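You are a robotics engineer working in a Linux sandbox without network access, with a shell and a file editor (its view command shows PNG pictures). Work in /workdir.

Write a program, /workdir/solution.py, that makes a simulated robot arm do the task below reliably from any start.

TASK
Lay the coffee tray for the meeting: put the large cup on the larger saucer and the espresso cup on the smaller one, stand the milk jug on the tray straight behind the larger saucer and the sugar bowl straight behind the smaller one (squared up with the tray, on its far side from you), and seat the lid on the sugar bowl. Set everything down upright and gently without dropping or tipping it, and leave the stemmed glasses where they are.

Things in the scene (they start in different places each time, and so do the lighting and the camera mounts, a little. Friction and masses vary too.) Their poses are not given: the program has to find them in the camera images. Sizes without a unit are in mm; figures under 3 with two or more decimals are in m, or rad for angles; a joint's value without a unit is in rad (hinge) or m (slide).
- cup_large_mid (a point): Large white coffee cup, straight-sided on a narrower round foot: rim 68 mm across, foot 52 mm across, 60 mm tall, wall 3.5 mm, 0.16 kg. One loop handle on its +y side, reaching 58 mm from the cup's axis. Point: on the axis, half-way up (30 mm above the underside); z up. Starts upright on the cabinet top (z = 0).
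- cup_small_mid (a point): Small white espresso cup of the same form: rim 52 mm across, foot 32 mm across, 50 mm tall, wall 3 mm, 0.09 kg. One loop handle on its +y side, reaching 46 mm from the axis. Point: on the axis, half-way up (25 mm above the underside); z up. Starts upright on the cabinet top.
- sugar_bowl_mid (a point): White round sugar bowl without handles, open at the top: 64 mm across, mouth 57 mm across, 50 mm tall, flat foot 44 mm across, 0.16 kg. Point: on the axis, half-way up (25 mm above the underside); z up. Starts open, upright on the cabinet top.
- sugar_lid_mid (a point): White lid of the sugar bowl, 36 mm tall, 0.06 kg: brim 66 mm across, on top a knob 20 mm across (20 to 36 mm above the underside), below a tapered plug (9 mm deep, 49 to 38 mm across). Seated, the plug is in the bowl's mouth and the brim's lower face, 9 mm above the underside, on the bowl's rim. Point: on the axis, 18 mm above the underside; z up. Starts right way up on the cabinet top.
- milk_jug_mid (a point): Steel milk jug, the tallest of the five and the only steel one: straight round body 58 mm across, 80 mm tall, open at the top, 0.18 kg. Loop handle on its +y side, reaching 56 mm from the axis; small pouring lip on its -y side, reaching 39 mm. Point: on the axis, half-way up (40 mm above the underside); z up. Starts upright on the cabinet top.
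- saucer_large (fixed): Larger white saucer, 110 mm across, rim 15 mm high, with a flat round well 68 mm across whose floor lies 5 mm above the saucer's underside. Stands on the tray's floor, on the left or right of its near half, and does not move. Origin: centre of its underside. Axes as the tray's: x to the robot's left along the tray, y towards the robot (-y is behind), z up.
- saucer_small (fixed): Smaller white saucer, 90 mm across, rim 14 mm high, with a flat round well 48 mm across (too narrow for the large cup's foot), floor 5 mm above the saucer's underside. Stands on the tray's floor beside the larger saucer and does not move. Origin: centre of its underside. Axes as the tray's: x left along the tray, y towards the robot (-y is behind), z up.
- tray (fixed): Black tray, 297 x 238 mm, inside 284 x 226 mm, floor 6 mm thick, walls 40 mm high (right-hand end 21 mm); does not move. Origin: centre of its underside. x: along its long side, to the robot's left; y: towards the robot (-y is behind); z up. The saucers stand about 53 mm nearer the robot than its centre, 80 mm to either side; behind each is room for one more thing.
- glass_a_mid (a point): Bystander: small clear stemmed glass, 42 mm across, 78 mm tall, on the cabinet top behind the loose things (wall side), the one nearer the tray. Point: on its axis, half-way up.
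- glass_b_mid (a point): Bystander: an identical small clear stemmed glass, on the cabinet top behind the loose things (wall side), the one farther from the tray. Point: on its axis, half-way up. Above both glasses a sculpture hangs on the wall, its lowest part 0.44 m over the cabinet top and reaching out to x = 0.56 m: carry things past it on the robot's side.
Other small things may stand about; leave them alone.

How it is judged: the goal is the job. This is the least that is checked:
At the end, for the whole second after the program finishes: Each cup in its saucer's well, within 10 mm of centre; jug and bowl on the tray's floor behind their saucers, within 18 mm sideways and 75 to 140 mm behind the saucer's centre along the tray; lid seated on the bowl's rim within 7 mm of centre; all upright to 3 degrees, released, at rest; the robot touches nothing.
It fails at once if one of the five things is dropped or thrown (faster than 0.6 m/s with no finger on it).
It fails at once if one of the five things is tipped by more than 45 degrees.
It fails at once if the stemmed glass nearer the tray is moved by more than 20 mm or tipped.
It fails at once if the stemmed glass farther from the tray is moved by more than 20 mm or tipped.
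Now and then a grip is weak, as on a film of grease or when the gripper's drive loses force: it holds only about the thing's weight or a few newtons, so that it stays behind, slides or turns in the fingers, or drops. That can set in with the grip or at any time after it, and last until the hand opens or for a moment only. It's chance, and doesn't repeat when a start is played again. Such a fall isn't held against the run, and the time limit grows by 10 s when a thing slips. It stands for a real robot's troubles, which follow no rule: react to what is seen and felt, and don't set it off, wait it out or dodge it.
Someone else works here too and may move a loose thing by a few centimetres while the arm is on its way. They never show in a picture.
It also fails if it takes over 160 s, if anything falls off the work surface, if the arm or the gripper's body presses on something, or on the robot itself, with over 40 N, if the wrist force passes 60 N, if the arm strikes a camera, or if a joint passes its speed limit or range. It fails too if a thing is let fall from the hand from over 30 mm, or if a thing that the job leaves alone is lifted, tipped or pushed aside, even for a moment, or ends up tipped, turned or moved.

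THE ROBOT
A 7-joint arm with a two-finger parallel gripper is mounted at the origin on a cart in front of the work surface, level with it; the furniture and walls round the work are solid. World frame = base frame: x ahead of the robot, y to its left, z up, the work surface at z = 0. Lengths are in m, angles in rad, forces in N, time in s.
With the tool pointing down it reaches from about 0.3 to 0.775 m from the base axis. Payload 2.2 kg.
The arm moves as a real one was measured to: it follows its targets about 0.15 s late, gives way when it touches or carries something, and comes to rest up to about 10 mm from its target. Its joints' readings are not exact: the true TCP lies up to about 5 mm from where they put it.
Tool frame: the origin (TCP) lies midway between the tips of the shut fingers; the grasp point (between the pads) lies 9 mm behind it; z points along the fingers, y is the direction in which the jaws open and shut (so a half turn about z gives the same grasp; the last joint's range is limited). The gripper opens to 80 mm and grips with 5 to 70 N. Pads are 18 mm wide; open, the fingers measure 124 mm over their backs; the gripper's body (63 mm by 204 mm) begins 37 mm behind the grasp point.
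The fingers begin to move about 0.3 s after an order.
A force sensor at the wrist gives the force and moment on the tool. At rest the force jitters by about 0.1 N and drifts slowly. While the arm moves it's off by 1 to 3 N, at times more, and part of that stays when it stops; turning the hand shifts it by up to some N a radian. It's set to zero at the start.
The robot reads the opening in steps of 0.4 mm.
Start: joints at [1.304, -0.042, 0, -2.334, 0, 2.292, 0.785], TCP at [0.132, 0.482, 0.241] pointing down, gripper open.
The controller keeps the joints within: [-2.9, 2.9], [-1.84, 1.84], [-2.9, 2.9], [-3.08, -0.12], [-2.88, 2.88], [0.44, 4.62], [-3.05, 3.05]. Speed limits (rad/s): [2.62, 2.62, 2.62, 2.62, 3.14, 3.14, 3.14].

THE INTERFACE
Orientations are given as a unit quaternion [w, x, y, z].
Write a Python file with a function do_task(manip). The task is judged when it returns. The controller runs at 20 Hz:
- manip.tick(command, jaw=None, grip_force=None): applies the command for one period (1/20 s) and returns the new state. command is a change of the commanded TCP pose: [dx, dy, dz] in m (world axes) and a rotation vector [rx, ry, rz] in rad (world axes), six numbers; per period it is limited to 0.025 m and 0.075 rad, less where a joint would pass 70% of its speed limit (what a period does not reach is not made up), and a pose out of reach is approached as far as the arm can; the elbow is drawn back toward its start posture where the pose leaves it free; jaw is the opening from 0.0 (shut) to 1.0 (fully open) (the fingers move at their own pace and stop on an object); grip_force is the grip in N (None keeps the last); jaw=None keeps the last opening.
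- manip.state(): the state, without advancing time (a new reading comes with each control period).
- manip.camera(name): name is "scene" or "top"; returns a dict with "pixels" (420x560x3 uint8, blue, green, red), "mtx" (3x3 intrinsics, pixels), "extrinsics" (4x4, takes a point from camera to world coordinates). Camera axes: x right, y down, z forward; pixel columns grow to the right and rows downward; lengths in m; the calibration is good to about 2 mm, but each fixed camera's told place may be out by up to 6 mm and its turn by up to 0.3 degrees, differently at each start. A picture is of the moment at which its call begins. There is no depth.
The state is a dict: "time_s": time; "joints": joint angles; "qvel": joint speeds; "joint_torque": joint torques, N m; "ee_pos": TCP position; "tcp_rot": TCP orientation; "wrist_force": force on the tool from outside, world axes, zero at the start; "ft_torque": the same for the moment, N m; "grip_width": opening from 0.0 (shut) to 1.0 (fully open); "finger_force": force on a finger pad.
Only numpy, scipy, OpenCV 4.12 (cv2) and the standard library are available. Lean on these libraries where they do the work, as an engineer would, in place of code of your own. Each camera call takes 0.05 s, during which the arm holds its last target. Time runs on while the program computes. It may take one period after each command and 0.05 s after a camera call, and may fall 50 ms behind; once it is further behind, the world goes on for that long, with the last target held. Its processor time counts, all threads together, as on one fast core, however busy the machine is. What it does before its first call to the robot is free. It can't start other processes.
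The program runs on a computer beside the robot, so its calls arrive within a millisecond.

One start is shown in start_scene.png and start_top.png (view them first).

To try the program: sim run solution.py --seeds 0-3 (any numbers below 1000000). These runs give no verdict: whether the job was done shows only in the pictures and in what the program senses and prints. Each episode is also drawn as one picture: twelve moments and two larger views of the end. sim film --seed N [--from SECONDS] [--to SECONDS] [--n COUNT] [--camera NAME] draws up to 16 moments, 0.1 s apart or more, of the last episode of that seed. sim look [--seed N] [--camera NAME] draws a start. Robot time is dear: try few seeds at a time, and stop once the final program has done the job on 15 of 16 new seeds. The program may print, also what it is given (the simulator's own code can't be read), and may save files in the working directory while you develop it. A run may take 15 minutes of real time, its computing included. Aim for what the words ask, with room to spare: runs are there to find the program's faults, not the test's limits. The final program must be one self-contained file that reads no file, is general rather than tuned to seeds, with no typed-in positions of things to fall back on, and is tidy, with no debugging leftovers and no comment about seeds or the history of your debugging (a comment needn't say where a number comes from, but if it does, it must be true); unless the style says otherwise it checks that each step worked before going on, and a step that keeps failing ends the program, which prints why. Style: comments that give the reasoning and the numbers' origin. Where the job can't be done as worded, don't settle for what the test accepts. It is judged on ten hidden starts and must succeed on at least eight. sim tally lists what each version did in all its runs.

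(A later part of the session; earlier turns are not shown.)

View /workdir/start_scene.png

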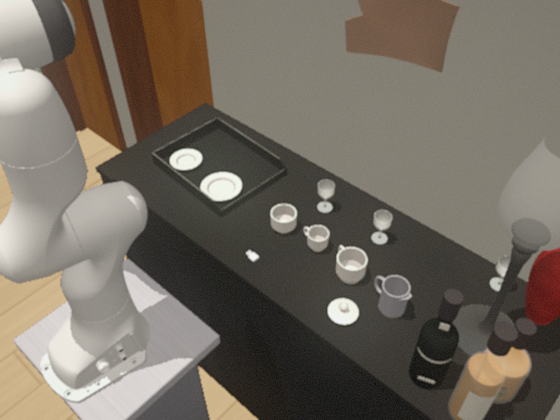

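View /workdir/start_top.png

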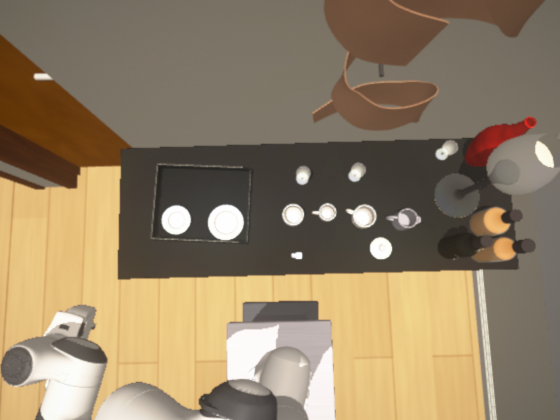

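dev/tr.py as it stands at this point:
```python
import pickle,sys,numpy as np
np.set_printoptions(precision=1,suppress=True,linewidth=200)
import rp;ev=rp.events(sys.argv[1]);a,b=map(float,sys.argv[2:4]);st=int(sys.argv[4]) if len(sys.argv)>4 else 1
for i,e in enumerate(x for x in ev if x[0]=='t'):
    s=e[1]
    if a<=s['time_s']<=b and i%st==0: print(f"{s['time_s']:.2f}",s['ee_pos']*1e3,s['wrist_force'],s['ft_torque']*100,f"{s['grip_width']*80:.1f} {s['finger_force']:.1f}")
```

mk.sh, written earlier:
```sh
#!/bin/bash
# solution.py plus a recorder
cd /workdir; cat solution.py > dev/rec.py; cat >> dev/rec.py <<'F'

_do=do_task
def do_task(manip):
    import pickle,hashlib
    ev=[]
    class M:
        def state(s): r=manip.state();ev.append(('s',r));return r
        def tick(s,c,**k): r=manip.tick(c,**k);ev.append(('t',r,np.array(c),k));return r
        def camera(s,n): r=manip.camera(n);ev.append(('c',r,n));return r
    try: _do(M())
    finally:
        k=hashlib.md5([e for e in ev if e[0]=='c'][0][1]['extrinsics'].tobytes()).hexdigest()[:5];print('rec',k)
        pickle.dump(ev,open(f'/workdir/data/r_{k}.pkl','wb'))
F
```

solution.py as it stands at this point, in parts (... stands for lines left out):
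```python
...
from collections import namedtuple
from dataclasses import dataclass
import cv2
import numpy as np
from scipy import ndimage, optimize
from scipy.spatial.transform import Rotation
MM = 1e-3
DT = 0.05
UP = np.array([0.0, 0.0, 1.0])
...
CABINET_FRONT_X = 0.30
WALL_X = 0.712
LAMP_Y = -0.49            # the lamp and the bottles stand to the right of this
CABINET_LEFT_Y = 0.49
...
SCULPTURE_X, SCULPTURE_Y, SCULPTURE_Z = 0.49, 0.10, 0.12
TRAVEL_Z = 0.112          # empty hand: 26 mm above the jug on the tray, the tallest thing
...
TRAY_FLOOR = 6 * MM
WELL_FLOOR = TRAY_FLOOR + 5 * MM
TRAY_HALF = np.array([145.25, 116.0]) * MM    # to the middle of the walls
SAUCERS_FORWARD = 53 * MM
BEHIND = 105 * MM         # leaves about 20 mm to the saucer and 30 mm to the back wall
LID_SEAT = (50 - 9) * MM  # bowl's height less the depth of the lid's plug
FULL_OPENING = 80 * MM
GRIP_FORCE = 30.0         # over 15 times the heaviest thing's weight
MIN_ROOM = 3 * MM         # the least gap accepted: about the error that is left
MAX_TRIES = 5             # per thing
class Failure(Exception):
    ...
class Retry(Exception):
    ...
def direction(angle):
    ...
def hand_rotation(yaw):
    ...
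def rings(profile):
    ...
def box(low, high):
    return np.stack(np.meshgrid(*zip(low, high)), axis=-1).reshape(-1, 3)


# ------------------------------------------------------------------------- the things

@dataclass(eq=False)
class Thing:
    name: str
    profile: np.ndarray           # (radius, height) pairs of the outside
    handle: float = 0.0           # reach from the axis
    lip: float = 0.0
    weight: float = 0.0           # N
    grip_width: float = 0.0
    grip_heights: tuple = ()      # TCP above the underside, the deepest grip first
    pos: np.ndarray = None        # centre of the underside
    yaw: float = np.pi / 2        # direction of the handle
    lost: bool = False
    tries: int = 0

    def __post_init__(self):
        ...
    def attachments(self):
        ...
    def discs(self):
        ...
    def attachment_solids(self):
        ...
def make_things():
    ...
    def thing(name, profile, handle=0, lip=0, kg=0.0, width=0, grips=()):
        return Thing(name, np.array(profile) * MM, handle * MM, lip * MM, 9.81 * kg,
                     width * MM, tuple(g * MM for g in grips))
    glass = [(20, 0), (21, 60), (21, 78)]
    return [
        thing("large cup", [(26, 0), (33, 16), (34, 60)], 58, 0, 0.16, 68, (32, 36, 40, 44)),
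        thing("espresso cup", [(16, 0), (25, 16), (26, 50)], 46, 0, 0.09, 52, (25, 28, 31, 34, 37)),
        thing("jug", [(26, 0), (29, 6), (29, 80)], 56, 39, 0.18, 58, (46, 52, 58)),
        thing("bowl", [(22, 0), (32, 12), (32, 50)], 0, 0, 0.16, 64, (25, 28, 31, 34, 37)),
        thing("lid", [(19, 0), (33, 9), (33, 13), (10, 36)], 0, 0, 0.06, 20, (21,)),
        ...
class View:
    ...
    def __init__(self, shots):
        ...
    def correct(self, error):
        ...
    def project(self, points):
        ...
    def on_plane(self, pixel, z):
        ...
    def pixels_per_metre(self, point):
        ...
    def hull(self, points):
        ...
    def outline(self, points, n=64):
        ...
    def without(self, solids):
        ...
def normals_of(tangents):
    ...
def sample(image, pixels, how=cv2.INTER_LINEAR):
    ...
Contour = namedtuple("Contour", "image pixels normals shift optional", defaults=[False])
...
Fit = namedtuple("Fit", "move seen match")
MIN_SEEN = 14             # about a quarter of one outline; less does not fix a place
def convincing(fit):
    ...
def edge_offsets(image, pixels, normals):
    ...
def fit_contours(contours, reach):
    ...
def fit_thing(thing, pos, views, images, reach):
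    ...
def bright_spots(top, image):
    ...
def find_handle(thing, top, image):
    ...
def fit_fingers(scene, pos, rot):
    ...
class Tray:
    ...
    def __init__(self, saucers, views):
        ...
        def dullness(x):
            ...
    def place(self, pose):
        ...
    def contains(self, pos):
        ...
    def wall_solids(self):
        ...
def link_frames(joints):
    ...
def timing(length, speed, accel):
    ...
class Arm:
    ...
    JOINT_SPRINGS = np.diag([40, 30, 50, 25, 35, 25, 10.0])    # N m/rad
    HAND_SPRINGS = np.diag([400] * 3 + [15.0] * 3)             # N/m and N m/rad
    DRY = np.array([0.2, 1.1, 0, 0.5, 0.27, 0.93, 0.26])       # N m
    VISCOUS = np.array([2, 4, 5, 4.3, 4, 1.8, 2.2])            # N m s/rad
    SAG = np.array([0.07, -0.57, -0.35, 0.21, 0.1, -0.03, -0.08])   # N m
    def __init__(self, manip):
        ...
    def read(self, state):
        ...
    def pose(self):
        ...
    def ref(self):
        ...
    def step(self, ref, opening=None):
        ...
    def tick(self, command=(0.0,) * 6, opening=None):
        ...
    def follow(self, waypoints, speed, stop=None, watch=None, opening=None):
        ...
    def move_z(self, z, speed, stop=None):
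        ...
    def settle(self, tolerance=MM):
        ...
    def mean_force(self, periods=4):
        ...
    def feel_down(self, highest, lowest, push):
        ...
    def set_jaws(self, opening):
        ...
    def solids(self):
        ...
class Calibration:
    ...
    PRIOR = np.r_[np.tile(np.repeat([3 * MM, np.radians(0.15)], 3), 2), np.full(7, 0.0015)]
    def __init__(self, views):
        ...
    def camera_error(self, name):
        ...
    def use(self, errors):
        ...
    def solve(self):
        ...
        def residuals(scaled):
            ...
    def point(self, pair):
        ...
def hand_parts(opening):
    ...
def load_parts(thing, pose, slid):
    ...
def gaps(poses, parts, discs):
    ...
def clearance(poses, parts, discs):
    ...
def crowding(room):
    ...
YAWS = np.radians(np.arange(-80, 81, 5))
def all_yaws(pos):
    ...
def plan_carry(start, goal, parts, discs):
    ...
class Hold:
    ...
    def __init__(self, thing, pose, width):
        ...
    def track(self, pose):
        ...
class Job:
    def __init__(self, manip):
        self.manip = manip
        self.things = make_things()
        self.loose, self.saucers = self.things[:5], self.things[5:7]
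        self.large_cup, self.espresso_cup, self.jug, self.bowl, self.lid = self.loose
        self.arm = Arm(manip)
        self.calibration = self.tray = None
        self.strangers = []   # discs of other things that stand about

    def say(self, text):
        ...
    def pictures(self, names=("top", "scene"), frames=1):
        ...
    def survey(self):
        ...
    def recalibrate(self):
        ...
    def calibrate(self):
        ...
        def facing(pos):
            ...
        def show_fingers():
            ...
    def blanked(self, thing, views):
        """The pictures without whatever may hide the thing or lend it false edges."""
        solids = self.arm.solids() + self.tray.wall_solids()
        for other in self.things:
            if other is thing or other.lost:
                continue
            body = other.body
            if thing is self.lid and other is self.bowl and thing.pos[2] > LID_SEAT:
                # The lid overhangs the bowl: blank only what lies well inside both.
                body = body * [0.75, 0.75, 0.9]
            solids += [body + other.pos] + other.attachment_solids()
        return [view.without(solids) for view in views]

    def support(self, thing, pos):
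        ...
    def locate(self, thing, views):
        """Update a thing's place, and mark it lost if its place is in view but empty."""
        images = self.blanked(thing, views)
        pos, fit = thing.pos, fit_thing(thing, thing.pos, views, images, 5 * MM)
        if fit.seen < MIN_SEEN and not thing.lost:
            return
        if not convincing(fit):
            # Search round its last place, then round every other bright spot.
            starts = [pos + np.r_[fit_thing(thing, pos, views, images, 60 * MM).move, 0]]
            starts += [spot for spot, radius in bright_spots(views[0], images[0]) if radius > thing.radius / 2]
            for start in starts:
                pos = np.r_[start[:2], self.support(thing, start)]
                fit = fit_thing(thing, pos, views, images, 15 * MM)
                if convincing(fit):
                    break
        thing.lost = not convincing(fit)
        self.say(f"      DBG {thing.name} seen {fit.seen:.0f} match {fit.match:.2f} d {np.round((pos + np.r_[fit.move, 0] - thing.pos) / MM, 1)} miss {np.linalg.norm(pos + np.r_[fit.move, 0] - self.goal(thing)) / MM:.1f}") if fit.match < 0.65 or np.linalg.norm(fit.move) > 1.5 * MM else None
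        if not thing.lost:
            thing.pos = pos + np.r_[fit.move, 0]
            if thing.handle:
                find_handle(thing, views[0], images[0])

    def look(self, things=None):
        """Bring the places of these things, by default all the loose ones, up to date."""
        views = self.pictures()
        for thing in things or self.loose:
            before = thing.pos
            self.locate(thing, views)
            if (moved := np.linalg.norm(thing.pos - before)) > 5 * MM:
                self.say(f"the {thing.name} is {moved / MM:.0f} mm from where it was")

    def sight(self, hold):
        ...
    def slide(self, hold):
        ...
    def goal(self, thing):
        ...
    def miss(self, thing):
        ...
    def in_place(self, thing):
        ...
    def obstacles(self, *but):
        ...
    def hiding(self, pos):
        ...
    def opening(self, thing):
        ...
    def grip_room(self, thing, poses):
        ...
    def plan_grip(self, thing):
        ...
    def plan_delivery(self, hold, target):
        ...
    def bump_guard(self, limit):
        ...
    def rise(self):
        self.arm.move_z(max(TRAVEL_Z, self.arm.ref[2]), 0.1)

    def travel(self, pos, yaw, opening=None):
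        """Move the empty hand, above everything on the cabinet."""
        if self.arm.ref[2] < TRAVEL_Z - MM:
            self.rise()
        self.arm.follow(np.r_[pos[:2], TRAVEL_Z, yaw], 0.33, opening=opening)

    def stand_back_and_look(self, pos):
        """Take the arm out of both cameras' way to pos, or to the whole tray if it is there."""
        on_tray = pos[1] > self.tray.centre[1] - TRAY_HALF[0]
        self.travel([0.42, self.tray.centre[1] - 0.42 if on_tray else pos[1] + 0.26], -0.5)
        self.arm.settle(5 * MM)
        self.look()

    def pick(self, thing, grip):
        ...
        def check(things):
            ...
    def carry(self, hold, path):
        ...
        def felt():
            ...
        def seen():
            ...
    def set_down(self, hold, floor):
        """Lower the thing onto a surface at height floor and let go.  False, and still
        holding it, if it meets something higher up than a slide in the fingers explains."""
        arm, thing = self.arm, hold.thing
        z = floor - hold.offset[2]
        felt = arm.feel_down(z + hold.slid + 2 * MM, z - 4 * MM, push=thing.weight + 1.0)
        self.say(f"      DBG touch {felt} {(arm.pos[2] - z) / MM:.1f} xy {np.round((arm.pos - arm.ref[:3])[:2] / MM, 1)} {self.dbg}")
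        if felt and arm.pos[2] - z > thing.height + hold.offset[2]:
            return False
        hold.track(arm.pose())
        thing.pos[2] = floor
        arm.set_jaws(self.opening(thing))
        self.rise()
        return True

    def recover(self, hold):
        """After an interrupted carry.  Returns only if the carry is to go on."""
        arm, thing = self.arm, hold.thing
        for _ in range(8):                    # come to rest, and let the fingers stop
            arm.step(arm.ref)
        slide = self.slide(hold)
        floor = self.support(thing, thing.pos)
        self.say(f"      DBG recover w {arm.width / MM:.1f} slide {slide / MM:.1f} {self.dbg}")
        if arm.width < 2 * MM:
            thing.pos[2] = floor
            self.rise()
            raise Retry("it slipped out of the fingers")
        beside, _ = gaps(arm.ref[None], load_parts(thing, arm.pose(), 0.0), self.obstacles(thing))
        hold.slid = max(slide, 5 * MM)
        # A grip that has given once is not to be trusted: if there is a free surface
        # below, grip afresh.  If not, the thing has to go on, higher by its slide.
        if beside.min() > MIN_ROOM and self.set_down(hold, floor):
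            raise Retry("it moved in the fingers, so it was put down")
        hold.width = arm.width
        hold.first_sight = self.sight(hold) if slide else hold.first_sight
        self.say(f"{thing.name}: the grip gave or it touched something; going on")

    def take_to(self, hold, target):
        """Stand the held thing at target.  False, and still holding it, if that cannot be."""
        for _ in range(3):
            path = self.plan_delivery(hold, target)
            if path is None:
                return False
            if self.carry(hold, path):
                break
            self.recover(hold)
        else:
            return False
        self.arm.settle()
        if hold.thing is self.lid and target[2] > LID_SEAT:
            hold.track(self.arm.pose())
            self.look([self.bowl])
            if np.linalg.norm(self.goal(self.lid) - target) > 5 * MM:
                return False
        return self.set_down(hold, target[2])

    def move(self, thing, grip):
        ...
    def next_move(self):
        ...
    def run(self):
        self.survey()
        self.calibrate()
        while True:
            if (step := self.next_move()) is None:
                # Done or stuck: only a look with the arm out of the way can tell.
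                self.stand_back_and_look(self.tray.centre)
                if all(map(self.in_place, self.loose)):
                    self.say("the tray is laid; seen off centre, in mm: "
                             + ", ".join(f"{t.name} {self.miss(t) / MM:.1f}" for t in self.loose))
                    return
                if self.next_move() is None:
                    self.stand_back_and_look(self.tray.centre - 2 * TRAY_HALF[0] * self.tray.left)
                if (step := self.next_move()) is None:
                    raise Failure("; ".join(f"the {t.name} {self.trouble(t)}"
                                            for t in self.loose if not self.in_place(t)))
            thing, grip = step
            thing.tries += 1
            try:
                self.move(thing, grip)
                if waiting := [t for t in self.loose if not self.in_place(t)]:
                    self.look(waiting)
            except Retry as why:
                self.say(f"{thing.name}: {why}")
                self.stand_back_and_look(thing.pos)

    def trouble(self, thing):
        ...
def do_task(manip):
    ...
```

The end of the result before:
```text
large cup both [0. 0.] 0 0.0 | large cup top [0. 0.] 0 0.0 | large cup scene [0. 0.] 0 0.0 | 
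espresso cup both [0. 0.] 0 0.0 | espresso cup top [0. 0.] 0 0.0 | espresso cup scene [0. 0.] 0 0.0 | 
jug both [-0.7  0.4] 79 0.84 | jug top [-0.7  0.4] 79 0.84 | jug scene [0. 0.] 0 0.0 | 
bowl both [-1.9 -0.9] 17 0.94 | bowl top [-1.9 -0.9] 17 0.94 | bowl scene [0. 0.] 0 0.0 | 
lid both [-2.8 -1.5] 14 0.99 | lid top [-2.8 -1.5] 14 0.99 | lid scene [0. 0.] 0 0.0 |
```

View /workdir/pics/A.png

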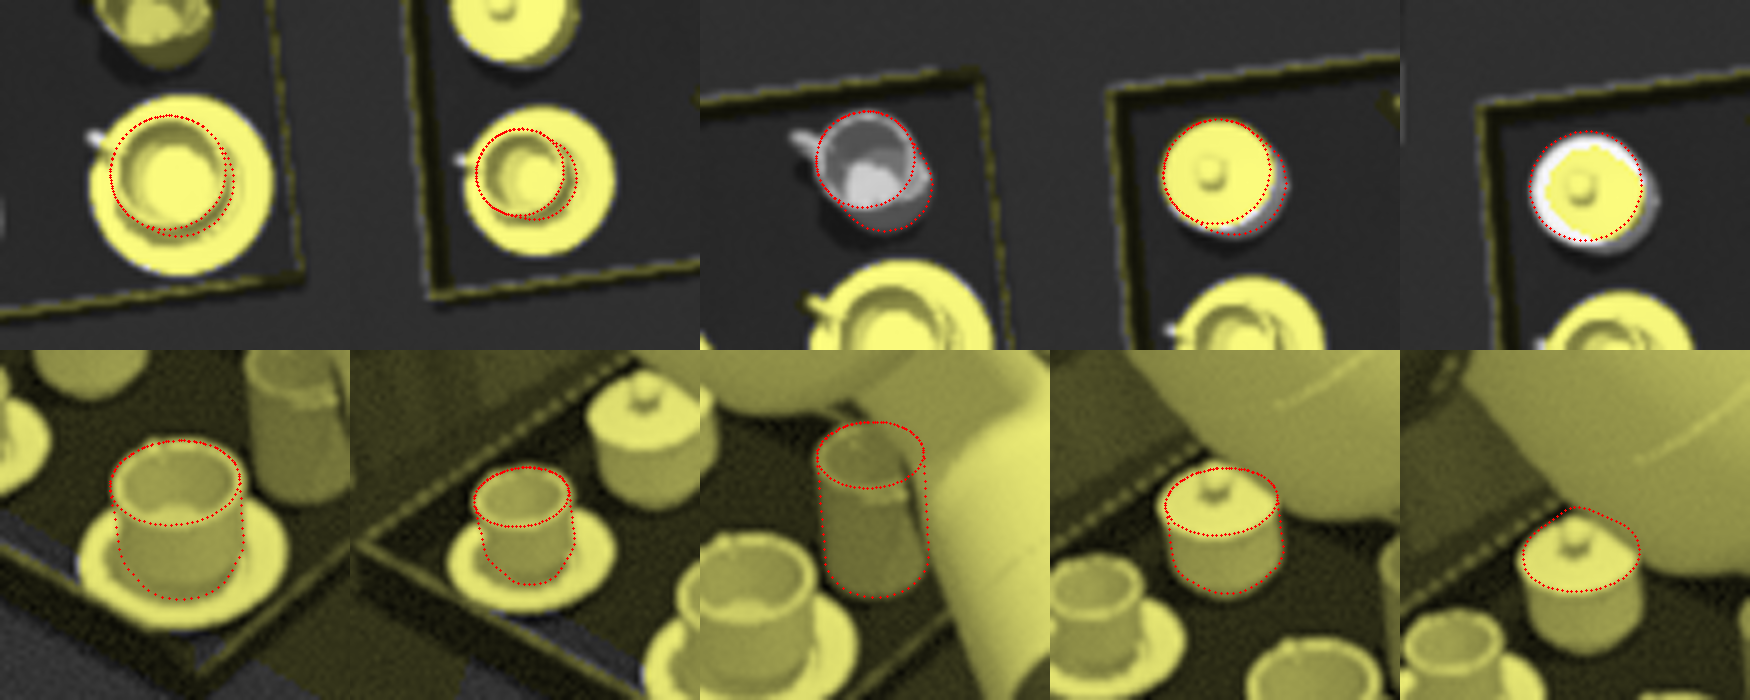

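```bash
cd /workdir; python3 - <<'E'
s=open('solution.py').read()
def rep(a,b):
    global s
    assert s.count(a)==1,a
    s=s.replace(a,b)
def cut(a,b,new):
    global s
    i=s.index(a);j=s.index(b,i);s=s[:i]+new+s[j:]
rep('(33, 13), (10, 36)]','(33, 13), (5, 36)]')
rep('[0.75, 0.75, 0.9]','[0.6, 0.6, 0.9]')
rep('''    lost: bool = False
''','''    lost: bool = False
    seen: bool = True             # seen since it was last handled
''')
rep('''        if not thing.lost:
            thing.pos = pos + np.r_[fit.move, 0]
''','''        if not thing.lost:
            thing.pos, thing.seen = pos + np.r_[fit.move, 0], True
''')
rep('''        thing.pos[2] = floor
        arm.set_jaws''','''        thing.pos[2], thing.seen = floor, False
        arm.set_jaws''')
rep('''        for thing in things or self.loose:
            before = thing.pos
''','''        for thing in sorted(things or self.loose, key=lambda t: t is self.bowl):
            if thing is self.bowl and self.in_place(self.lid):
                continue                      # hidden under the lid, which speaks for both
            before = thing.pos
''')
rep('''        self.arm = Arm(manip)
''','''        self.arm = Arm(manip)
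        self.home = self.arm.pose()
''')
cut('    def stand_back_and_look','    def pick(','''    def stand_back_and_look(self, pos=None):
        """Take the arm out of both cameras' way: a little to the left of pos if that is on
        the open cabinet top, or else to where it started, from where all is in view."""
        if pos is not None and pos[1] < self.tray.centre[1] - TRAY_HALF[0] - 0.05:
            self.travel([0.42, pos[1] + 0.26], -0.5)
        else:
            self.rise()
            self.arm.follow(np.r_[self.home[:3], 0.0], 0.33)
        self.arm.settle(5 * MM)
        self.look()

''')
rep('''        self.arm.move_z(max(TRAVEL_Z, self.arm.ref[2]), 0.1)
''','''        if self.arm.ref[2] < TRAVEL_Z - MM:
            self.arm.move_z(TRAVEL_Z, 0.1)
''')
rep('''        if self.arm.ref[2] < TRAVEL_Z - MM:
            self.rise()
''','''        self.rise()
''')
cut('''                self.stand_back_and_look(self.tray.centre)
''','''                if (step := self.next_move()) is None:
                    raise''','''                self.stand_back_and_look()
                if all(map(self.in_place, self.loose)):
                    self.say("the tray is laid; off centre: " + ", ".join(
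                        f"{t.name} {self.miss(t) / MM:.1f} mm" + ("" if t.seen else " (by feel only)")
                        for t in self.loose))
                    return
''')
rep('''            self.look([self.bowl])
            if np.linalg.norm(self.goal(self.lid) - target) > 5 * MM:
                return False
''','''            # The bowl may have been moved meanwhile.  With the hand over it the view is
            # too poor to improve on its place, but good enough to tell that.
            planned = self.bowl.pos
            self.locate(self.bowl, self.pictures())
            if np.linalg.norm(self.bowl.pos - planned) > 6 * MM:
                return False
            self.bowl.pos, self.bowl.lost = planned, False
''')
open('solution.py','w').write(s)
E
dev/mk.sh; time sim run dev/rec.py --seeds 6-11 | cut -c1-230
```

```text
seed 6: ran (93.92 s, 0.42 s of it while the program computed)
  peaks (forces smoothed over 0.04 s; joint_speed as a share of its limit): {'wrist_N': 8.98, 'joint_speed': 0.33}
  printed:
      22.8 s        DBG touch True 0.2 xy [-0.1 -0.2] [array([-0.4, -0.5]), array([-0.,  0.,  0.]), 0.2, 0.1, 0.2, 0.2, 0.1, 0.1, None, None, None, None, None, 1.7, None, None, None]
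      24.7 s  set down the large cup
      38.6 s        DBG touch True 0.5 xy [-0.1 -0.1] [array([-0. ,  0.2]), array([-0.2,  0.2,  0. ]), 0.4, 0.9, 0.4, 0.6, 0.4, 0.9, 0.9, 0.8, 0.7, 0.2, None, None, 0.9, 0.9, 0.8, 1.9, 1.1, 1.2, 2.0]
      40.7 s  set down the jug
      55.0 s        DBG touch True 0.1 xy [-0.1 -0.4] [array([-0.7,  0.4]), array([-0.1,  0. ,  0. ]), 0.2, 0.1, 0.7, 0.4, 0.1, 0.6, 1.1, 1.1, 1.1, 1.2, 1.5, 1.4, 1.4, 1.6, None, None, None, None]
      57.4 s  set down the espresso cup
      71.5 s        DBG touch True 0.2 xy [-0.2  0.1] [array([0.4, 0.1]), array([ 0., -0.,  0.]), 0.2, 0.3, 0.4, 0.4, 0.2, 0.5, 0.3, 0.6, 1.1, 1.2, 1.2, 1.1, 1.5, 1.4, 1.4, 1.6, 1.1, None, 1.7, 0.9, 1.0]
      73.7 s  set down the bowl
      85.8 s        DBG bowl seen 40 match 0.75 d [-1.1 -1.4  0. ] miss 2.4
      87.8 s        DBG touch True 0.2 xy [-0.  -0.2] [array([ 0.1, -0.3]), array([-0.,  0.,  0.]), 0.2, 0.2, 0.2, 0.3, 0.3, 0.0, 0.3, 0.2, 0.3, 0.3, 0.1, 0.3, 0.1, 0.2, 0.4, None, 0.8, None, None]
      89.7 s  set down the lid
      92.4 s  the tray is laid; off centre: large cup 0.2 mm (by feel only), espresso cup 1.0 mm, jug 1.1 mm, bowl 1.0 mm, lid 0.6 mm
    rec fe6ac
seed 7: ran (96.6 s, 0.3 s of it while the program computed)
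  peaks (forces smoothed over 0.04 s; joint_speed as a share of its limit): {'wrist_N': 7.7, 'joint_speed': 0.31}
  printed:
      23.2 s        DBG touch True 0.5 xy [-0.6 -0.4] [array([ 0.7, -0.6]), array([-0.,  0., -0.]), 0.8, 1.1, 0.5, 0.6, 0.9, 1.1, 0.8, 1.8, None, 1.3, 0.9, 0.9, 1.4, 1.2, 0.9, 1.6, 1.8]
      25.4 s  set down the bowl
      38.8 s        DBG touch True 0.1 xy [ 0.1 -0.3] [array([-0.4, -0.7]), array([-0.2,  0. ,  0. ]), 0.6, 0.3, 0.3, 0.7, 0.3, 0.1, 0.1, 0.4, 0.4, 0.4, 0.3, 0.2, None, None, None, None]
      40.9 s  set down the large cup
      55.9 s        DBG touch True 0.2 xy [-0.2 -0.3] [array([-0.3,  0. ]), array([-0.1,  0.1,  0. ]), 0.1, 0.2, 0.1, 0.3, 0.3, 0.8, 0.6, 0.7, 0.8, 0.8, 0.9, 0.2, 0.4, 1.0, None, None, 0.8, 0.8, 2.2, 0.7, None, None, None, None, N
      58.2 s  set down the espresso cup
      73.7 s        DBG touch True 1.2 xy [0.  0.2] [array([-0.1, -0.3]), array([-0.1,  0. ,  0. ]), 0.3, None, 1.2, 0.5, 1.5, 0.6, 0.8, 1.7, 1.7, 2.0, 1.8, 1.7, 1.9, 2.4, 2.0, 2.2, 2.1, 2.2, 1.5, None, 1.7, 1.2]
      75.8 s  set down the jug
      90.6 s        DBG touch True 0.4 xy [ 0.3 -0.4] [array([-0.2, -0.3]), array([-0.,  0.,  0.]), 0.2, 0.1, 0.2, 0.2, 0.3, 0.3, 0.6, 0.7, 0.5, 0.8, 0.6, 1.0, 0.7, 0.6, 0.8, 0.7, None, None, None, None, None, 0.3, None, None, Non
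      92.6 s  set down the lid
      95.0 s  the tray is laid; off centre: large cup 1.4 mm, espresso cup 0.3 mm (by feel only), jug 0.7 mm, bowl 1.3 mm, lid 1.1 mm
    rec 0d51b
seed 8: ran (127.17 s, 0.28 s of it while the program computed)
  peaks (forces smoothed over 0.04 s; joint_speed as a share of its limit): {'wrist_N': 7.83, 'joint_speed': 0.4}; upsets: ['cup_large was moved 16 mm at 9.1 s']
  printed:
      15.3 s        DBG large cup seen 127 match 0.84 d [ 8.8 12.1  0. ] miss 506.7
      15.3 s  the large cup is 15 mm from where it was
      15.3 s        DBG espresso cup seen 38 match 0.83 d [-1.  -1.4  0. ] miss 235.6
      17.0 s        DBG espresso cup seen 22 match 0.83 d [-1.4 -1.   0. ] miss 235.3
      24.0 s        DBG touch True 0.1 xy [ 0.2 -0.4] [array([-1.9, -0.3]), array([-0.2, -0. ,  0. ]), 0.3, 0.4, 0.4, 0.6, 0.7, 0.5, 0.4, 1.1, 0.6, 1.0, None, None, None, None, None, None]
      26.3 s  set down the espresso cup
      33.9 s        DBG recover w 65.8 slide 15.1 [array([-1. , -0.7]), array([-0.3, -0. , -0. ]), 15.4, 15.1]
      36.2 s        DBG touch False -4.5 xy [-0.6  0.3] [array([-1. , -0.7]), array([-0.3, -0. , -0. ]), 15.4, 15.1]
      38.4 s  large cup: it moved in the fingers, so it was put down
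      47.6 s        DBG recover w 65.8 slide 13.6 [array([-0., -1.]), array([ 0.1, -0.1,  0. ]), 12.2, 13.6]
      49.9 s        DBG touch False -4.1 xy [-0.6  0.4] [array([-0., -1.]), array([ 0.1, -0.1,  0. ]), 12.2, 13.6]
      52.1 s  large cup: it moved in the fingers, so it was put down
      68.8 s        DBG touch True 0.1 xy [ 0.2 -0.1] [array([ 0.3, -0.7]), array([ 0., -0., -0.]), 0.7, 0.8, 0.3, 0.8, 0.8, 0.8, 1.2, 1.4, 1.2, 0.8, 1.3, 1.6, 1.5, 1.7, None, None, 1.8, 2.0, 2.8, 1.8, 2.1, 2.2, 2.1, 1.8, None, No
      70.9 s  set down the large cup
      85.3 s        DBG touch True 0.2 xy [-0.5 -0.1] [array([0.6, 0.2]), array([-0.1,  0.1,  0. ]), 0.3, 0.2, 0.3, 0.9, 1.4, 1.5, 1.7, 1.8, 1.6, 2.1, 1.7, 1.6, 1.9, 1.5, 1.6, 1.5, None, 1.3, 0.7]
      87.5 s  set down the bowl
     104.0 s        DBG touch True 0.5 xy [-0.4 -0.6] [array([0. , 0.1]), array([-0.1,  0. , -0. ]), 0.4, 0.6, 0.5, 0.9, 0.9, 1.0, 0.8, 1.0, 1.6, 1.4, 1.5, 1.6, 1.9, 1.9, 2.0, 1.6, 2.0, 1.7, 1.3, None, None, None, 1.9, 1.5, 0.9, 1
     106.1 s  set down the jug
     119.2 s        DBG bowl seen 42 match 0.81 d [-1.7 -0.9  0. ] miss 1.8
     121.1 s        DBG touch True 0.2 xy [ 0.3 -0.1] [array([-0. , -0.4]), array([-0.,  0.,  0.]), 0.2, 0.2, 0.1, 0.5, 0.9, 0.9, 0.9, 1.0, 1.0, 1.2, 1.1, 1.0, 1.0, 1.0, 0.9, 1.1, 1.2, None, None, None, None]
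     123.0 s  set down the lid
     125.7 s        DBG espresso cup seen 24 match 0.95 d [1.4 0.6 0. ] miss 1.6
     125.7 s  the tray is laid; off centre: large cup 0.2 mm (by feel only), espresso cup 1.6 mm, jug 1.3 mm, bowl 0.2 mm, lid 1.2 mm
    rec f104c
seed 9: ran (96.15 s, 0.35 s of it while the program computed)
  peaks (forces smoothed over 0.04 s; joint_speed as a share of its limit): {'wrist_N': 7.8, 'joint_speed': 0.35}; upsets: ['cup_large was moved 22 mm at 9.2 s']
  printed:
      14.7 s  the large cup is 21 mm from where it was
      23.0 s        DBG touch True 0.1 xy [ 0.1 -0.3] [array([-1.2,  0.3]), array([-0.3, -0. ,  0. ]), 0.3, 0.9, 0.1, 0.9, 1.2, 0.8, 0.9, 0.1, None, None, None, None, None, None]
      25.3 s  set down the espresso cup
      39.1 s        DBG touch True 0.2 xy [-0.1 -0.3] [array([-0.3, -0.9]), array([-0.1,  0.1,  0. ]), 0.5, 0.5, 0.4, 0.3, 1.0, 0.9, 1.2, 1.4, 1.2, 0.3, None, None, None, None, None, None, None, None, None]
      41.2 s  set down the large cup
      55.1 s        DBG touch True 0.3 xy [-0.5  0. ] [array([ 0.9, -0.2]), array([-0.1,  0.1,  0. ]), 0.1, 0.2, 0.2, 0.3, 1.0, 1.2, 1.3, 1.7, 1.8, 2.0, 2.0, 2.1, 2.2, 2.1, 1.1, 2.6, 1.9, 1.2]
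      57.3 s  set down the bowl
      61.6 s        DBG jug seen 38 match 0.64 d [ 0.3 -0.8  0. ] miss 708.2
      73.4 s        DBG touch True 0.6 xy [-0.5 -0.1] [array([-0.3, -0.3]), array([-0.2,  0. ,  0. ]), 0.4, None, 0.6, 0.2, 0.6, 0.5, 0.7, 0.4, 1.0, 1.0, 1.2, 1.2, 1.0, 1.0, 0.9, 1.1, 2.3, 1.6, None, None, None, None, 1.0, 1.2, 1.
      75.5 s  set down the jug
      88.0 s        DBG bowl seen 45 match 0.88 d [-1.7 -0.6  0. ] miss 1.7
      89.9 s        DBG touch True 0.2 xy [ 0.2 -0.3] [array([ 0. , -0.5]), array([-0. ,  0.1,  0. ]), 0.2, 0.4, 0.1, 0.4, 0.8, 0.8, 1.2, 0.8, 0.9, 0.8, 0.7, 0.8, 0.6, 0.2, 0.6, None, 0.8, None, None]
      91.8 s  set down the lid
      94.6 s        DBG espresso cup seen 25 match 0.87 d [2.7 1.  0. ] miss 2.9
      94.6 s  the tray is laid; off centre: large cup 0.3 mm (by feel only), espresso cup 2.9 mm, jug 1.0 mm, bowl 0.2 mm, lid 0.9 mm
    rec f1a25
seed 10: ran (97.42 s, 0.17 s of it while the program computed)
  peaks (forces smoothed over 0.04 s; joint_speed as a share of its limit): {'wrist_N': 8.15, 'joint_speed': 0.41}
  printed:
      22.4 s        DBG touch True 0.0 xy [-0.   0.2] [array([ 0.1, -0.9]), array([ 0. , -0.1,  0. ]), 0.3, 0.3, 0.1, 0.3, 0.5, 0.6, None, None, None, None]
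      24.5 s  set down the large cup
      38.6 s        DBG touch True 0.2 xy [-0.1 -0.1] [array([-1.3,  0.6]), array([-0.2,  0. ,  0. ]), 0.6, 0.4, 0.7, 0.6, 1.1, 0.7, 0.8, 0.7, 0.6, 0.7, None, 0.2, 0.5, 0.3, 0.4, 0.7, 0.6, 1.0, None, None, None]
      40.9 s  set down the espresso cup
      54.8 s        DBG touch True 0.4 xy [-0.4 -0.5] [array([-0.6, -0.5]), array([-0.,  0.,  0.]), 0.5, 0.2, 0.6, 0.2, 0.2, 0.2, 0.3, 0.3, 0.3, 0.2, 0.6, 0.6, 0.5, None, 1.1, 0.6, 1.1, 0.4, 1.1, 0.1, 0.8, 0.7]
      57.0 s  set down the bowl
      72.0 s        DBG touch True 0.2 xy [ 0.3 -0.3] [array([-0.5,  0.3]), array([-0.1,  0.1,  0. ]), 0.7, 1.0, 0.5, 0.4, 0.5, 0.4, 0.3, 0.3, 0.3, 0.5, 0.7, 0.6, 0.8, 0.6, 0.4, 0.7, 0.7, None, 0.4, 0.3, 1.2]
      74.1 s  set down the jug
      86.4 s        DBG recover w 18.2 slide 0.0 [array([-0.6, -0.2]), array([-0.,  0., -0.]), 0.2, 0.2, 0.1, 0.1, 0.1, 0.3, 0.3, 0.5, 0.6, 0.6, 0.8, 1.0, 1.1, 1.4, 0.6, None, None, None, None, None, 1.1, None, 28.8, None]
      86.4 s  lid: the grip gave or it touched something; going on
      91.5 s        DBG touch True 0.5 xy [ 0.3 -0.2] [array([-0.6, -0.2]), array([-0.,  0., -0.]), 0.2, 0.2, 0.1, 0.1, 0.1, 0.3, 0.3, 0.5, 0.6, 0.6, 0.8, 1.0, 1.1, 1.4, 0.6, None, None, None, None, None, 1.1, None, 28.8, None, No
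      93.5 s  set down the lid
      96.0 s        DBG large cup seen 26 match 0.84 d [2.1 0.1 0. ] miss 2.1
      96.0 s  the tray is laid; off centre: large cup 2.1 mm, espresso cup 0.1 mm (by feel only), jug 0.4 mm, bowl 0.3 mm, lid 1.5 mm
    rec 8557b
seed 11: ran (99.33 s, 0.23 s of it while the program computed)
  peaks (forces smoothed over 0.04 s; joint_speed as a share of its limit): {'wrist_N': 9.73, 'joint_speed': 0.38}
  printed:
      16.9 s        DBG espresso cup seen 24 match 0.88 d [-1.7 -1.3  0. ] miss 229.7
      24.0 s        DBG touch True -0.0 xy [ 0.3 -0.4] [array([-1.9, -0.6]), array([-0.3, -0.1,  0. ]), 0.6, 0.7, 0.6, 0.2, 0.8, 0.8, 0.6, 0.7, 0.6, 1.4, None, None, None, None, None, None, None]
      26.3 s  set down the espresso cup
      38.5 s        DBG touch True 0.2 xy [-0.2 -0.4] [array([-0.1, -0.2]), array([-0.1,  0.1,  0. ]), 0.4, 0.4, 0.2, 0.9, 2.0, 1.8, 1.9, 1.5, 2.2, 1.8, None, None, 1.2, 0.8]
      40.7 s  set down the bowl
      55.4 s        DBG touch True 0.2 xy [-0.2 -0.1] [array([-0.8, -0.4]), array([-0.1,  0.1, -0. ]), 0.3, 0.1, 0.1, 1.3, 1.9, 1.7, 1.6, 2.0, 2.2, 2.0, 2.2, 1.7, 2.3, 2.2, None, None, None, None, 2.0, 1.5, 1.0, None, None, None]
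      57.5 s  set down the large cup
      74.6 s        DBG touch True 0.5 xy [-0.3 -0.2] [array([-1.3, -0.3]), array([-0.2,  0. ,  0. ]), 0.2, 0.2, 0.2, 0.9, 2.0, 1.3, 1.5, 1.9, 1.5, 1.5, 2.0, 1.9, 2.0, 1.9, 2.0, 2.1, 2.1, 1.8, None, None, None, None, 0.7, 0.4, 0.9
      76.7 s  set down the jug
      88.7 s        DBG recover w 18.6 slide 0.0 [array([-0.9, -0.3]), array([-0.,  0.,  0.]), 0.4, 0.4, 0.3, 1.4, 2.7, 2.2, 2.3, 2.5, 2.3, 2.4, 2.2, 2.1, 1.8, 1.8, 2.0, None, 1.9, None, 19.0, None]
      88.7 s  lid: the grip gave or it touched something; going on
      93.2 s        DBG touch True 0.0 xy [ 0.1 -0.1] [array([-0.9, -0.3]), array([-0.,  0.,  0.]), 0.4, 0.4, 0.3, 1.4, 2.7, 2.2, 2.3, 2.5, 2.3, 2.4, 2.2, 2.1, 1.8, 1.8, 2.0, None, 1.9, None, 19.0, None, None, None, None]
      95.2 s  set down the lid
      97.8 s        DBG espresso cup seen 23 match 0.90 d [2.3 1.8 0. ] miss 2.8
      97.8 s        DBG lid seen 66 match 0.92 d [0.7 1.5 0. ] miss 1.6
      97.8 s  the tray is laid; off centre: large cup 0.2 mm (by feel only), espresso cup 2.8 mm, jug 1.2 mm, bowl 0.7 mm, lid 1.6 mm
    rec 65d3e
seed 6 drawn, picture: /workdir/pics/film_29_6.png
seed 7 drawn, picture: /workdir/pics/film_29_7.png
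seed 8 drawn, picture: /workdir/pics/film_29_8.png
seed 9 drawn, picture: /workdir/pics/film_29_9.png
seed 10 drawn, picture: /workdir/pics/film_29_10.png
seed 11 drawn, picture: /workdir/pics/film_29_11.png
6 run

real	10m13.210s
user	0m0.034s
sys	0m0.015s
```

```bash
cd /workdir; python3 dev/tr.py f104c 31.3 37.5 3; echo; python3 dev/tr.py f104c 45.3 47.6 3; python3 dev/rp.py fe6ac 8557b
```

View /workdir/pics/A.png

```text
31.37 [ 487.  -146.1   34.8] [ 1.2 -0.4 -0.1] [-3.3  2.1  1.1] 80.0 0.0
31.52 [ 487.2 -146.1   33.4] [ 1.1 -0.3 -0.3] [-2.5  2.6  1.4] 80.0 0.0
31.67 [ 487.7 -146.2   33.6] [ 1.  -0.1 -0. ] [-3.   1.3  1.8] 80.0 0.0
31.92 [ 487.8 -146.2   33.6] [ 1.  -0.3  0.2] [-4.1  2.   2.1] 80.0 0.0
32.07 [ 487.8 -146.1   33.6] [ 0.8 -0.4 -0.2] [-4.2  2.1  1.4] 80.0 0.0
32.22 [ 487.8 -146.1   33.6] [ 0.9 -0.4  0.2] [-3.4  2.3  2.1] 73.8 0.0
32.37 [ 487.8 -146.1   33.6] [ 0.7 -0.4 -0.2] [-3.5  6.6  2.2] 67.7 30.0
32.57 [ 487.9 -146.    33.6] [ 1.1 -0.3 -0.5] [-1.5  0.   0.8] 65.5 4.4
32.72 [ 488.  -146.    33.7] [ 0.6 -0.5 -0.9] [-3.5  8.9  2.4] 65.5 4.3
32.87 [ 488.3 -146.    36.3] [ 0.9 -0.4 -1.3] [-2.8  6.5  1.3] 65.5 4.3
33.02 [ 488.8 -145.8   42.9] [ 1.  -0.5 -0.4] [-4.2  4.3  0.3] 65.8 4.3
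33.17 [ 488.7 -145.5   49. ] [ 1.4 -0.4 -0.2] [-3.2 -3.5  1.1] 65.8 4.3
33.32 [ 488.  -145.3   50.4] [ 1.2 -0.4  0.2] [-5.2 -7.9  1.3] 65.8 4.3
33.52 [ 487.5 -145.2   50.1] [ 1.3 -0.4  0.3] [-4.1 -6.6  1.8] 65.8 4.3
33.67 [ 487.4 -145.2   50.1] [ 1.4 -0.3  0.2] [-3.8 -7.6  2.3] 65.8 4.3
33.82 [ 487.2 -145.2   50. ] [ 1.3 -0.1  0.3] [-0.4 -7.3  1.5] 65.8 4.3
34.02 [ 486.8 -145.4   49.8] [ 1.3 -0.2  0.3] [ 0.8 -6.4  1.6] 65.8 4.3
34.17 [ 486.7 -145.6   49.7] [ 1.2 -0.2  0.4] [ 2.2 -6.7  2.2] 65.8 4.3
34.32 [ 486.5 -145.7   49.3] [ 1.5 -0.2  0.8] [-0.5 -6.8  1.3] 65.8 4.3
34.47 [ 486.5 -146.4   46.6] [ 1.5 -0.5  0.6] [-1.9 -7.2  0.9] 65.8 4.3
34.62 [ 486.4 -146.4   44. ] [ 0.5 -0.3  0.3] [-4.6  6.1  0.7] 65.8 4.3
34.77 [ 486.6 -146.3   42.9] [ 0.6 -0.5  0.3] [-3.4 11.6  1.8] 65.8 4.3
34.92 [ 486.9 -146.2   41.9] [ 0.5 -0.6  0.3] [-4.3  9.1  2.2] 65.5 4.3
35.07 [ 486.9 -146.1   40.2] [ 0.5 -0.4  0.5] [-4.3  7.6  2.2] 65.5 4.3
35.22 [ 486.9 -146.    38.4] [ 0.6 -0.3  0.4] [-4.2  8.7  1.7] 65.5 4.3
35.37 [ 486.9 -146.1   37. ] [ 0.5 -0.3  0.5] [-3.9 10.2  1.4] 65.5 4.3
35.52 [ 486.9 -146.1   35.6] [ 0.7 -0.5  0.6] [-5.6  8.2  1.3] 65.5 4.3
35.67 [ 486.9 -146.1   34.1] [ 0.7 -0.4  0.5] [-3.5  9.2  2.6] 65.5 4.3
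35.82 [ 486.9 -146.1   32.6] [ 0.9 -0.5  0.1] [-3.2  7.3  1.3] 65.5 4.3
35.97 [ 486.9 -146.1   31.1] [ 1.  -0.3  0.2] [-4.8  7.   1. ] 65.5 4.3
36.12 [ 487.  -146.1   29.6] [ 0.5 -0.1  0.1] [-2.8  7.1 -0.2] 65.5 4.3
36.27 [ 487.  -146.1   28.1] [ 0.6 -0.4  0.5] [-3.7  7.6  1.6] 65.5 4.3
36.42 [ 487.  -146.2   27.2] [ 0.5 -0.2  0.2] [-3.5 10.2  1. ] 65.5 4.3
36.57 [ 487.3 -146.2   27.3] [ 0.8 -0.3 -0. ] [-1.9  0.5  2.2] 71.3 0.0
36.72 [ 487.5 -146.1   27.4] [ 0.6 -0.2 -0. ] [-2.4  1.7  2.1] 79.7 0.0
36.87 [ 487.5 -146.2   27.3] [ 0.9 -0.2  0.2] [-2.6  1.1  2.5] 80.0 0.0
37.02 [ 487.6 -146.2   27.4] [ 0.8 -0.5  0. ] [-3.7  2.3  0.9] 80.0 0.0
37.17 [ 488.5 -146.2   29.1] [ 0.7 -0.6 -0.6] [-3.2  2.8  1.2] 80.0 0.0
37.32 [ 489.  -146.    35.5] [ 1.1 -0.7 -0.3] [-2.3  0.8  2.2] 80.0 0.0
37.47 [ 489.1 -145.8   46.8] [ 1.5 -0.6 -0.1] [-2.7  1.2  2.8] 80.0 0.0

45.32 [ 486.2 -147.2   33.4] [-1.1  2.4 -0.2] [ 0.3  1.4 -3.1] 80.0 0.0
45.47 [ 486.6 -147.3   33.6] [-1.4  2.2 -0. ] [-0.1  0.4 -2.5] 80.0 0.0
45.72 [ 486.7 -147.2   33.6] [-1.2  2.6 -0. ] [ 1.5  2.1 -3.8] 80.0 0.0
45.87 [ 486.7 -147.2   33.6] [-1.3  2.1 -0.1] [ 1.2  2.1 -3.2] 80.0 0.0
46.02 [ 486.7 -147.1   33.6] [-1.3  2.1  0. ] [ 1.1  2.2 -3.7] 69.1 0.0
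46.17 [ 486.7 -147.1   33.6] [-1.1  2.1 -0.1] [-3.   0.8 -2.3] 65.8 29.8
46.37 [ 486.8 -146.9   33.6] [-1.2  2.4 -0.4] [ 3.5  4.7 -4.3] 65.5 3.3
46.52 [ 487. -147.   34.] [-1.1  2.4 -1. ] [ 3.7  3.  -2.7] 65.5 3.2
46.67 [ 487.5 -146.9   38.4] [-1.   2.7 -0.3] [ 3.6  2.1 -4.5] 65.5 3.2
46.82 [ 488.  -146.6   45.4] [-1.   2.3 -0.2] [-5.  -1.4 -4. ] 65.8 3.2
46.97 [ 487.4 -146.3   50. ] [-1.2  2.6 -0. ] [-4.8 -1.8 -3.8] 65.8 3.2
47.12 [ 486.6 -146.    50.2] [-0.8  2.3  0.7] [-4.7 -4.6 -4. ] 65.8 3.2
47.32 [ 486.2 -146.    50. ] [-0.8  2.3  0.1] [-3.1 -6.1 -4.1] 65.8 3.2
47.47 [ 486.  -146.1   49.9] [-0.8  2.6  0.1] [ 4.  -3.5 -4. ] 65.8 3.2
large cup both [5. 5.] 0 0.0 | large cup top [0. 0.] 0 0.0 | large cup scene [5. 5.] 0 0.0 | 
espresso cup both [ 0.9 -0.2] 23 0.93 | espresso cup top [0. 0.] 0 0.0 | espresso cup scene [ 0.9 -0.2] 23 0.93 | 
jug both [-0.3  1. ] 109 0.88 | jug top [-0.3  1. ] 78 0.88 | jug scene [-0.7  0.9] 32 0.87 | 
bowl both [-1.1  0.1] 32 0.82 | bowl top [-16.9  -2.5] 26 0.0 | bowl scene [-0.9  0.2] 30 0.87 | 
lid both [-1.4  0.5] 65 0.94 | lid top [-1.4  0.6] 47 0.96 | lid scene [-1.3  0.6] 17 0.98 | 
large cup both [2.  0.3] 26 0.85 | large cup top [0. 0.] 0 0.0 | large cup scene [2.  0.3] 26 0.85 | 
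espresso cup both [2. 1.] 1 1.0 | espresso cup top [0. 0.] 0 0.0 | espresso cup scene [2. 1.] 1 1.0 | 
jug both [ 0.1 -0.3] 123 0.87 | jug top [ 0.2 -0.6] 80 0.9 | jug scene [-1.1 -0.8] 46 0.8 | 
bowl both [0.4 0.6] 35 0.9 | bowl top [-0.9  2.3] 7 0.57 | bowl scene [0.2 0.4] 30 0.89 | 
lid both [1.2 1.3] 43 0.91 | lid top [1.2 1.3] 43 0.91 | lid scene [0. 0.] 0 0.0 |
```

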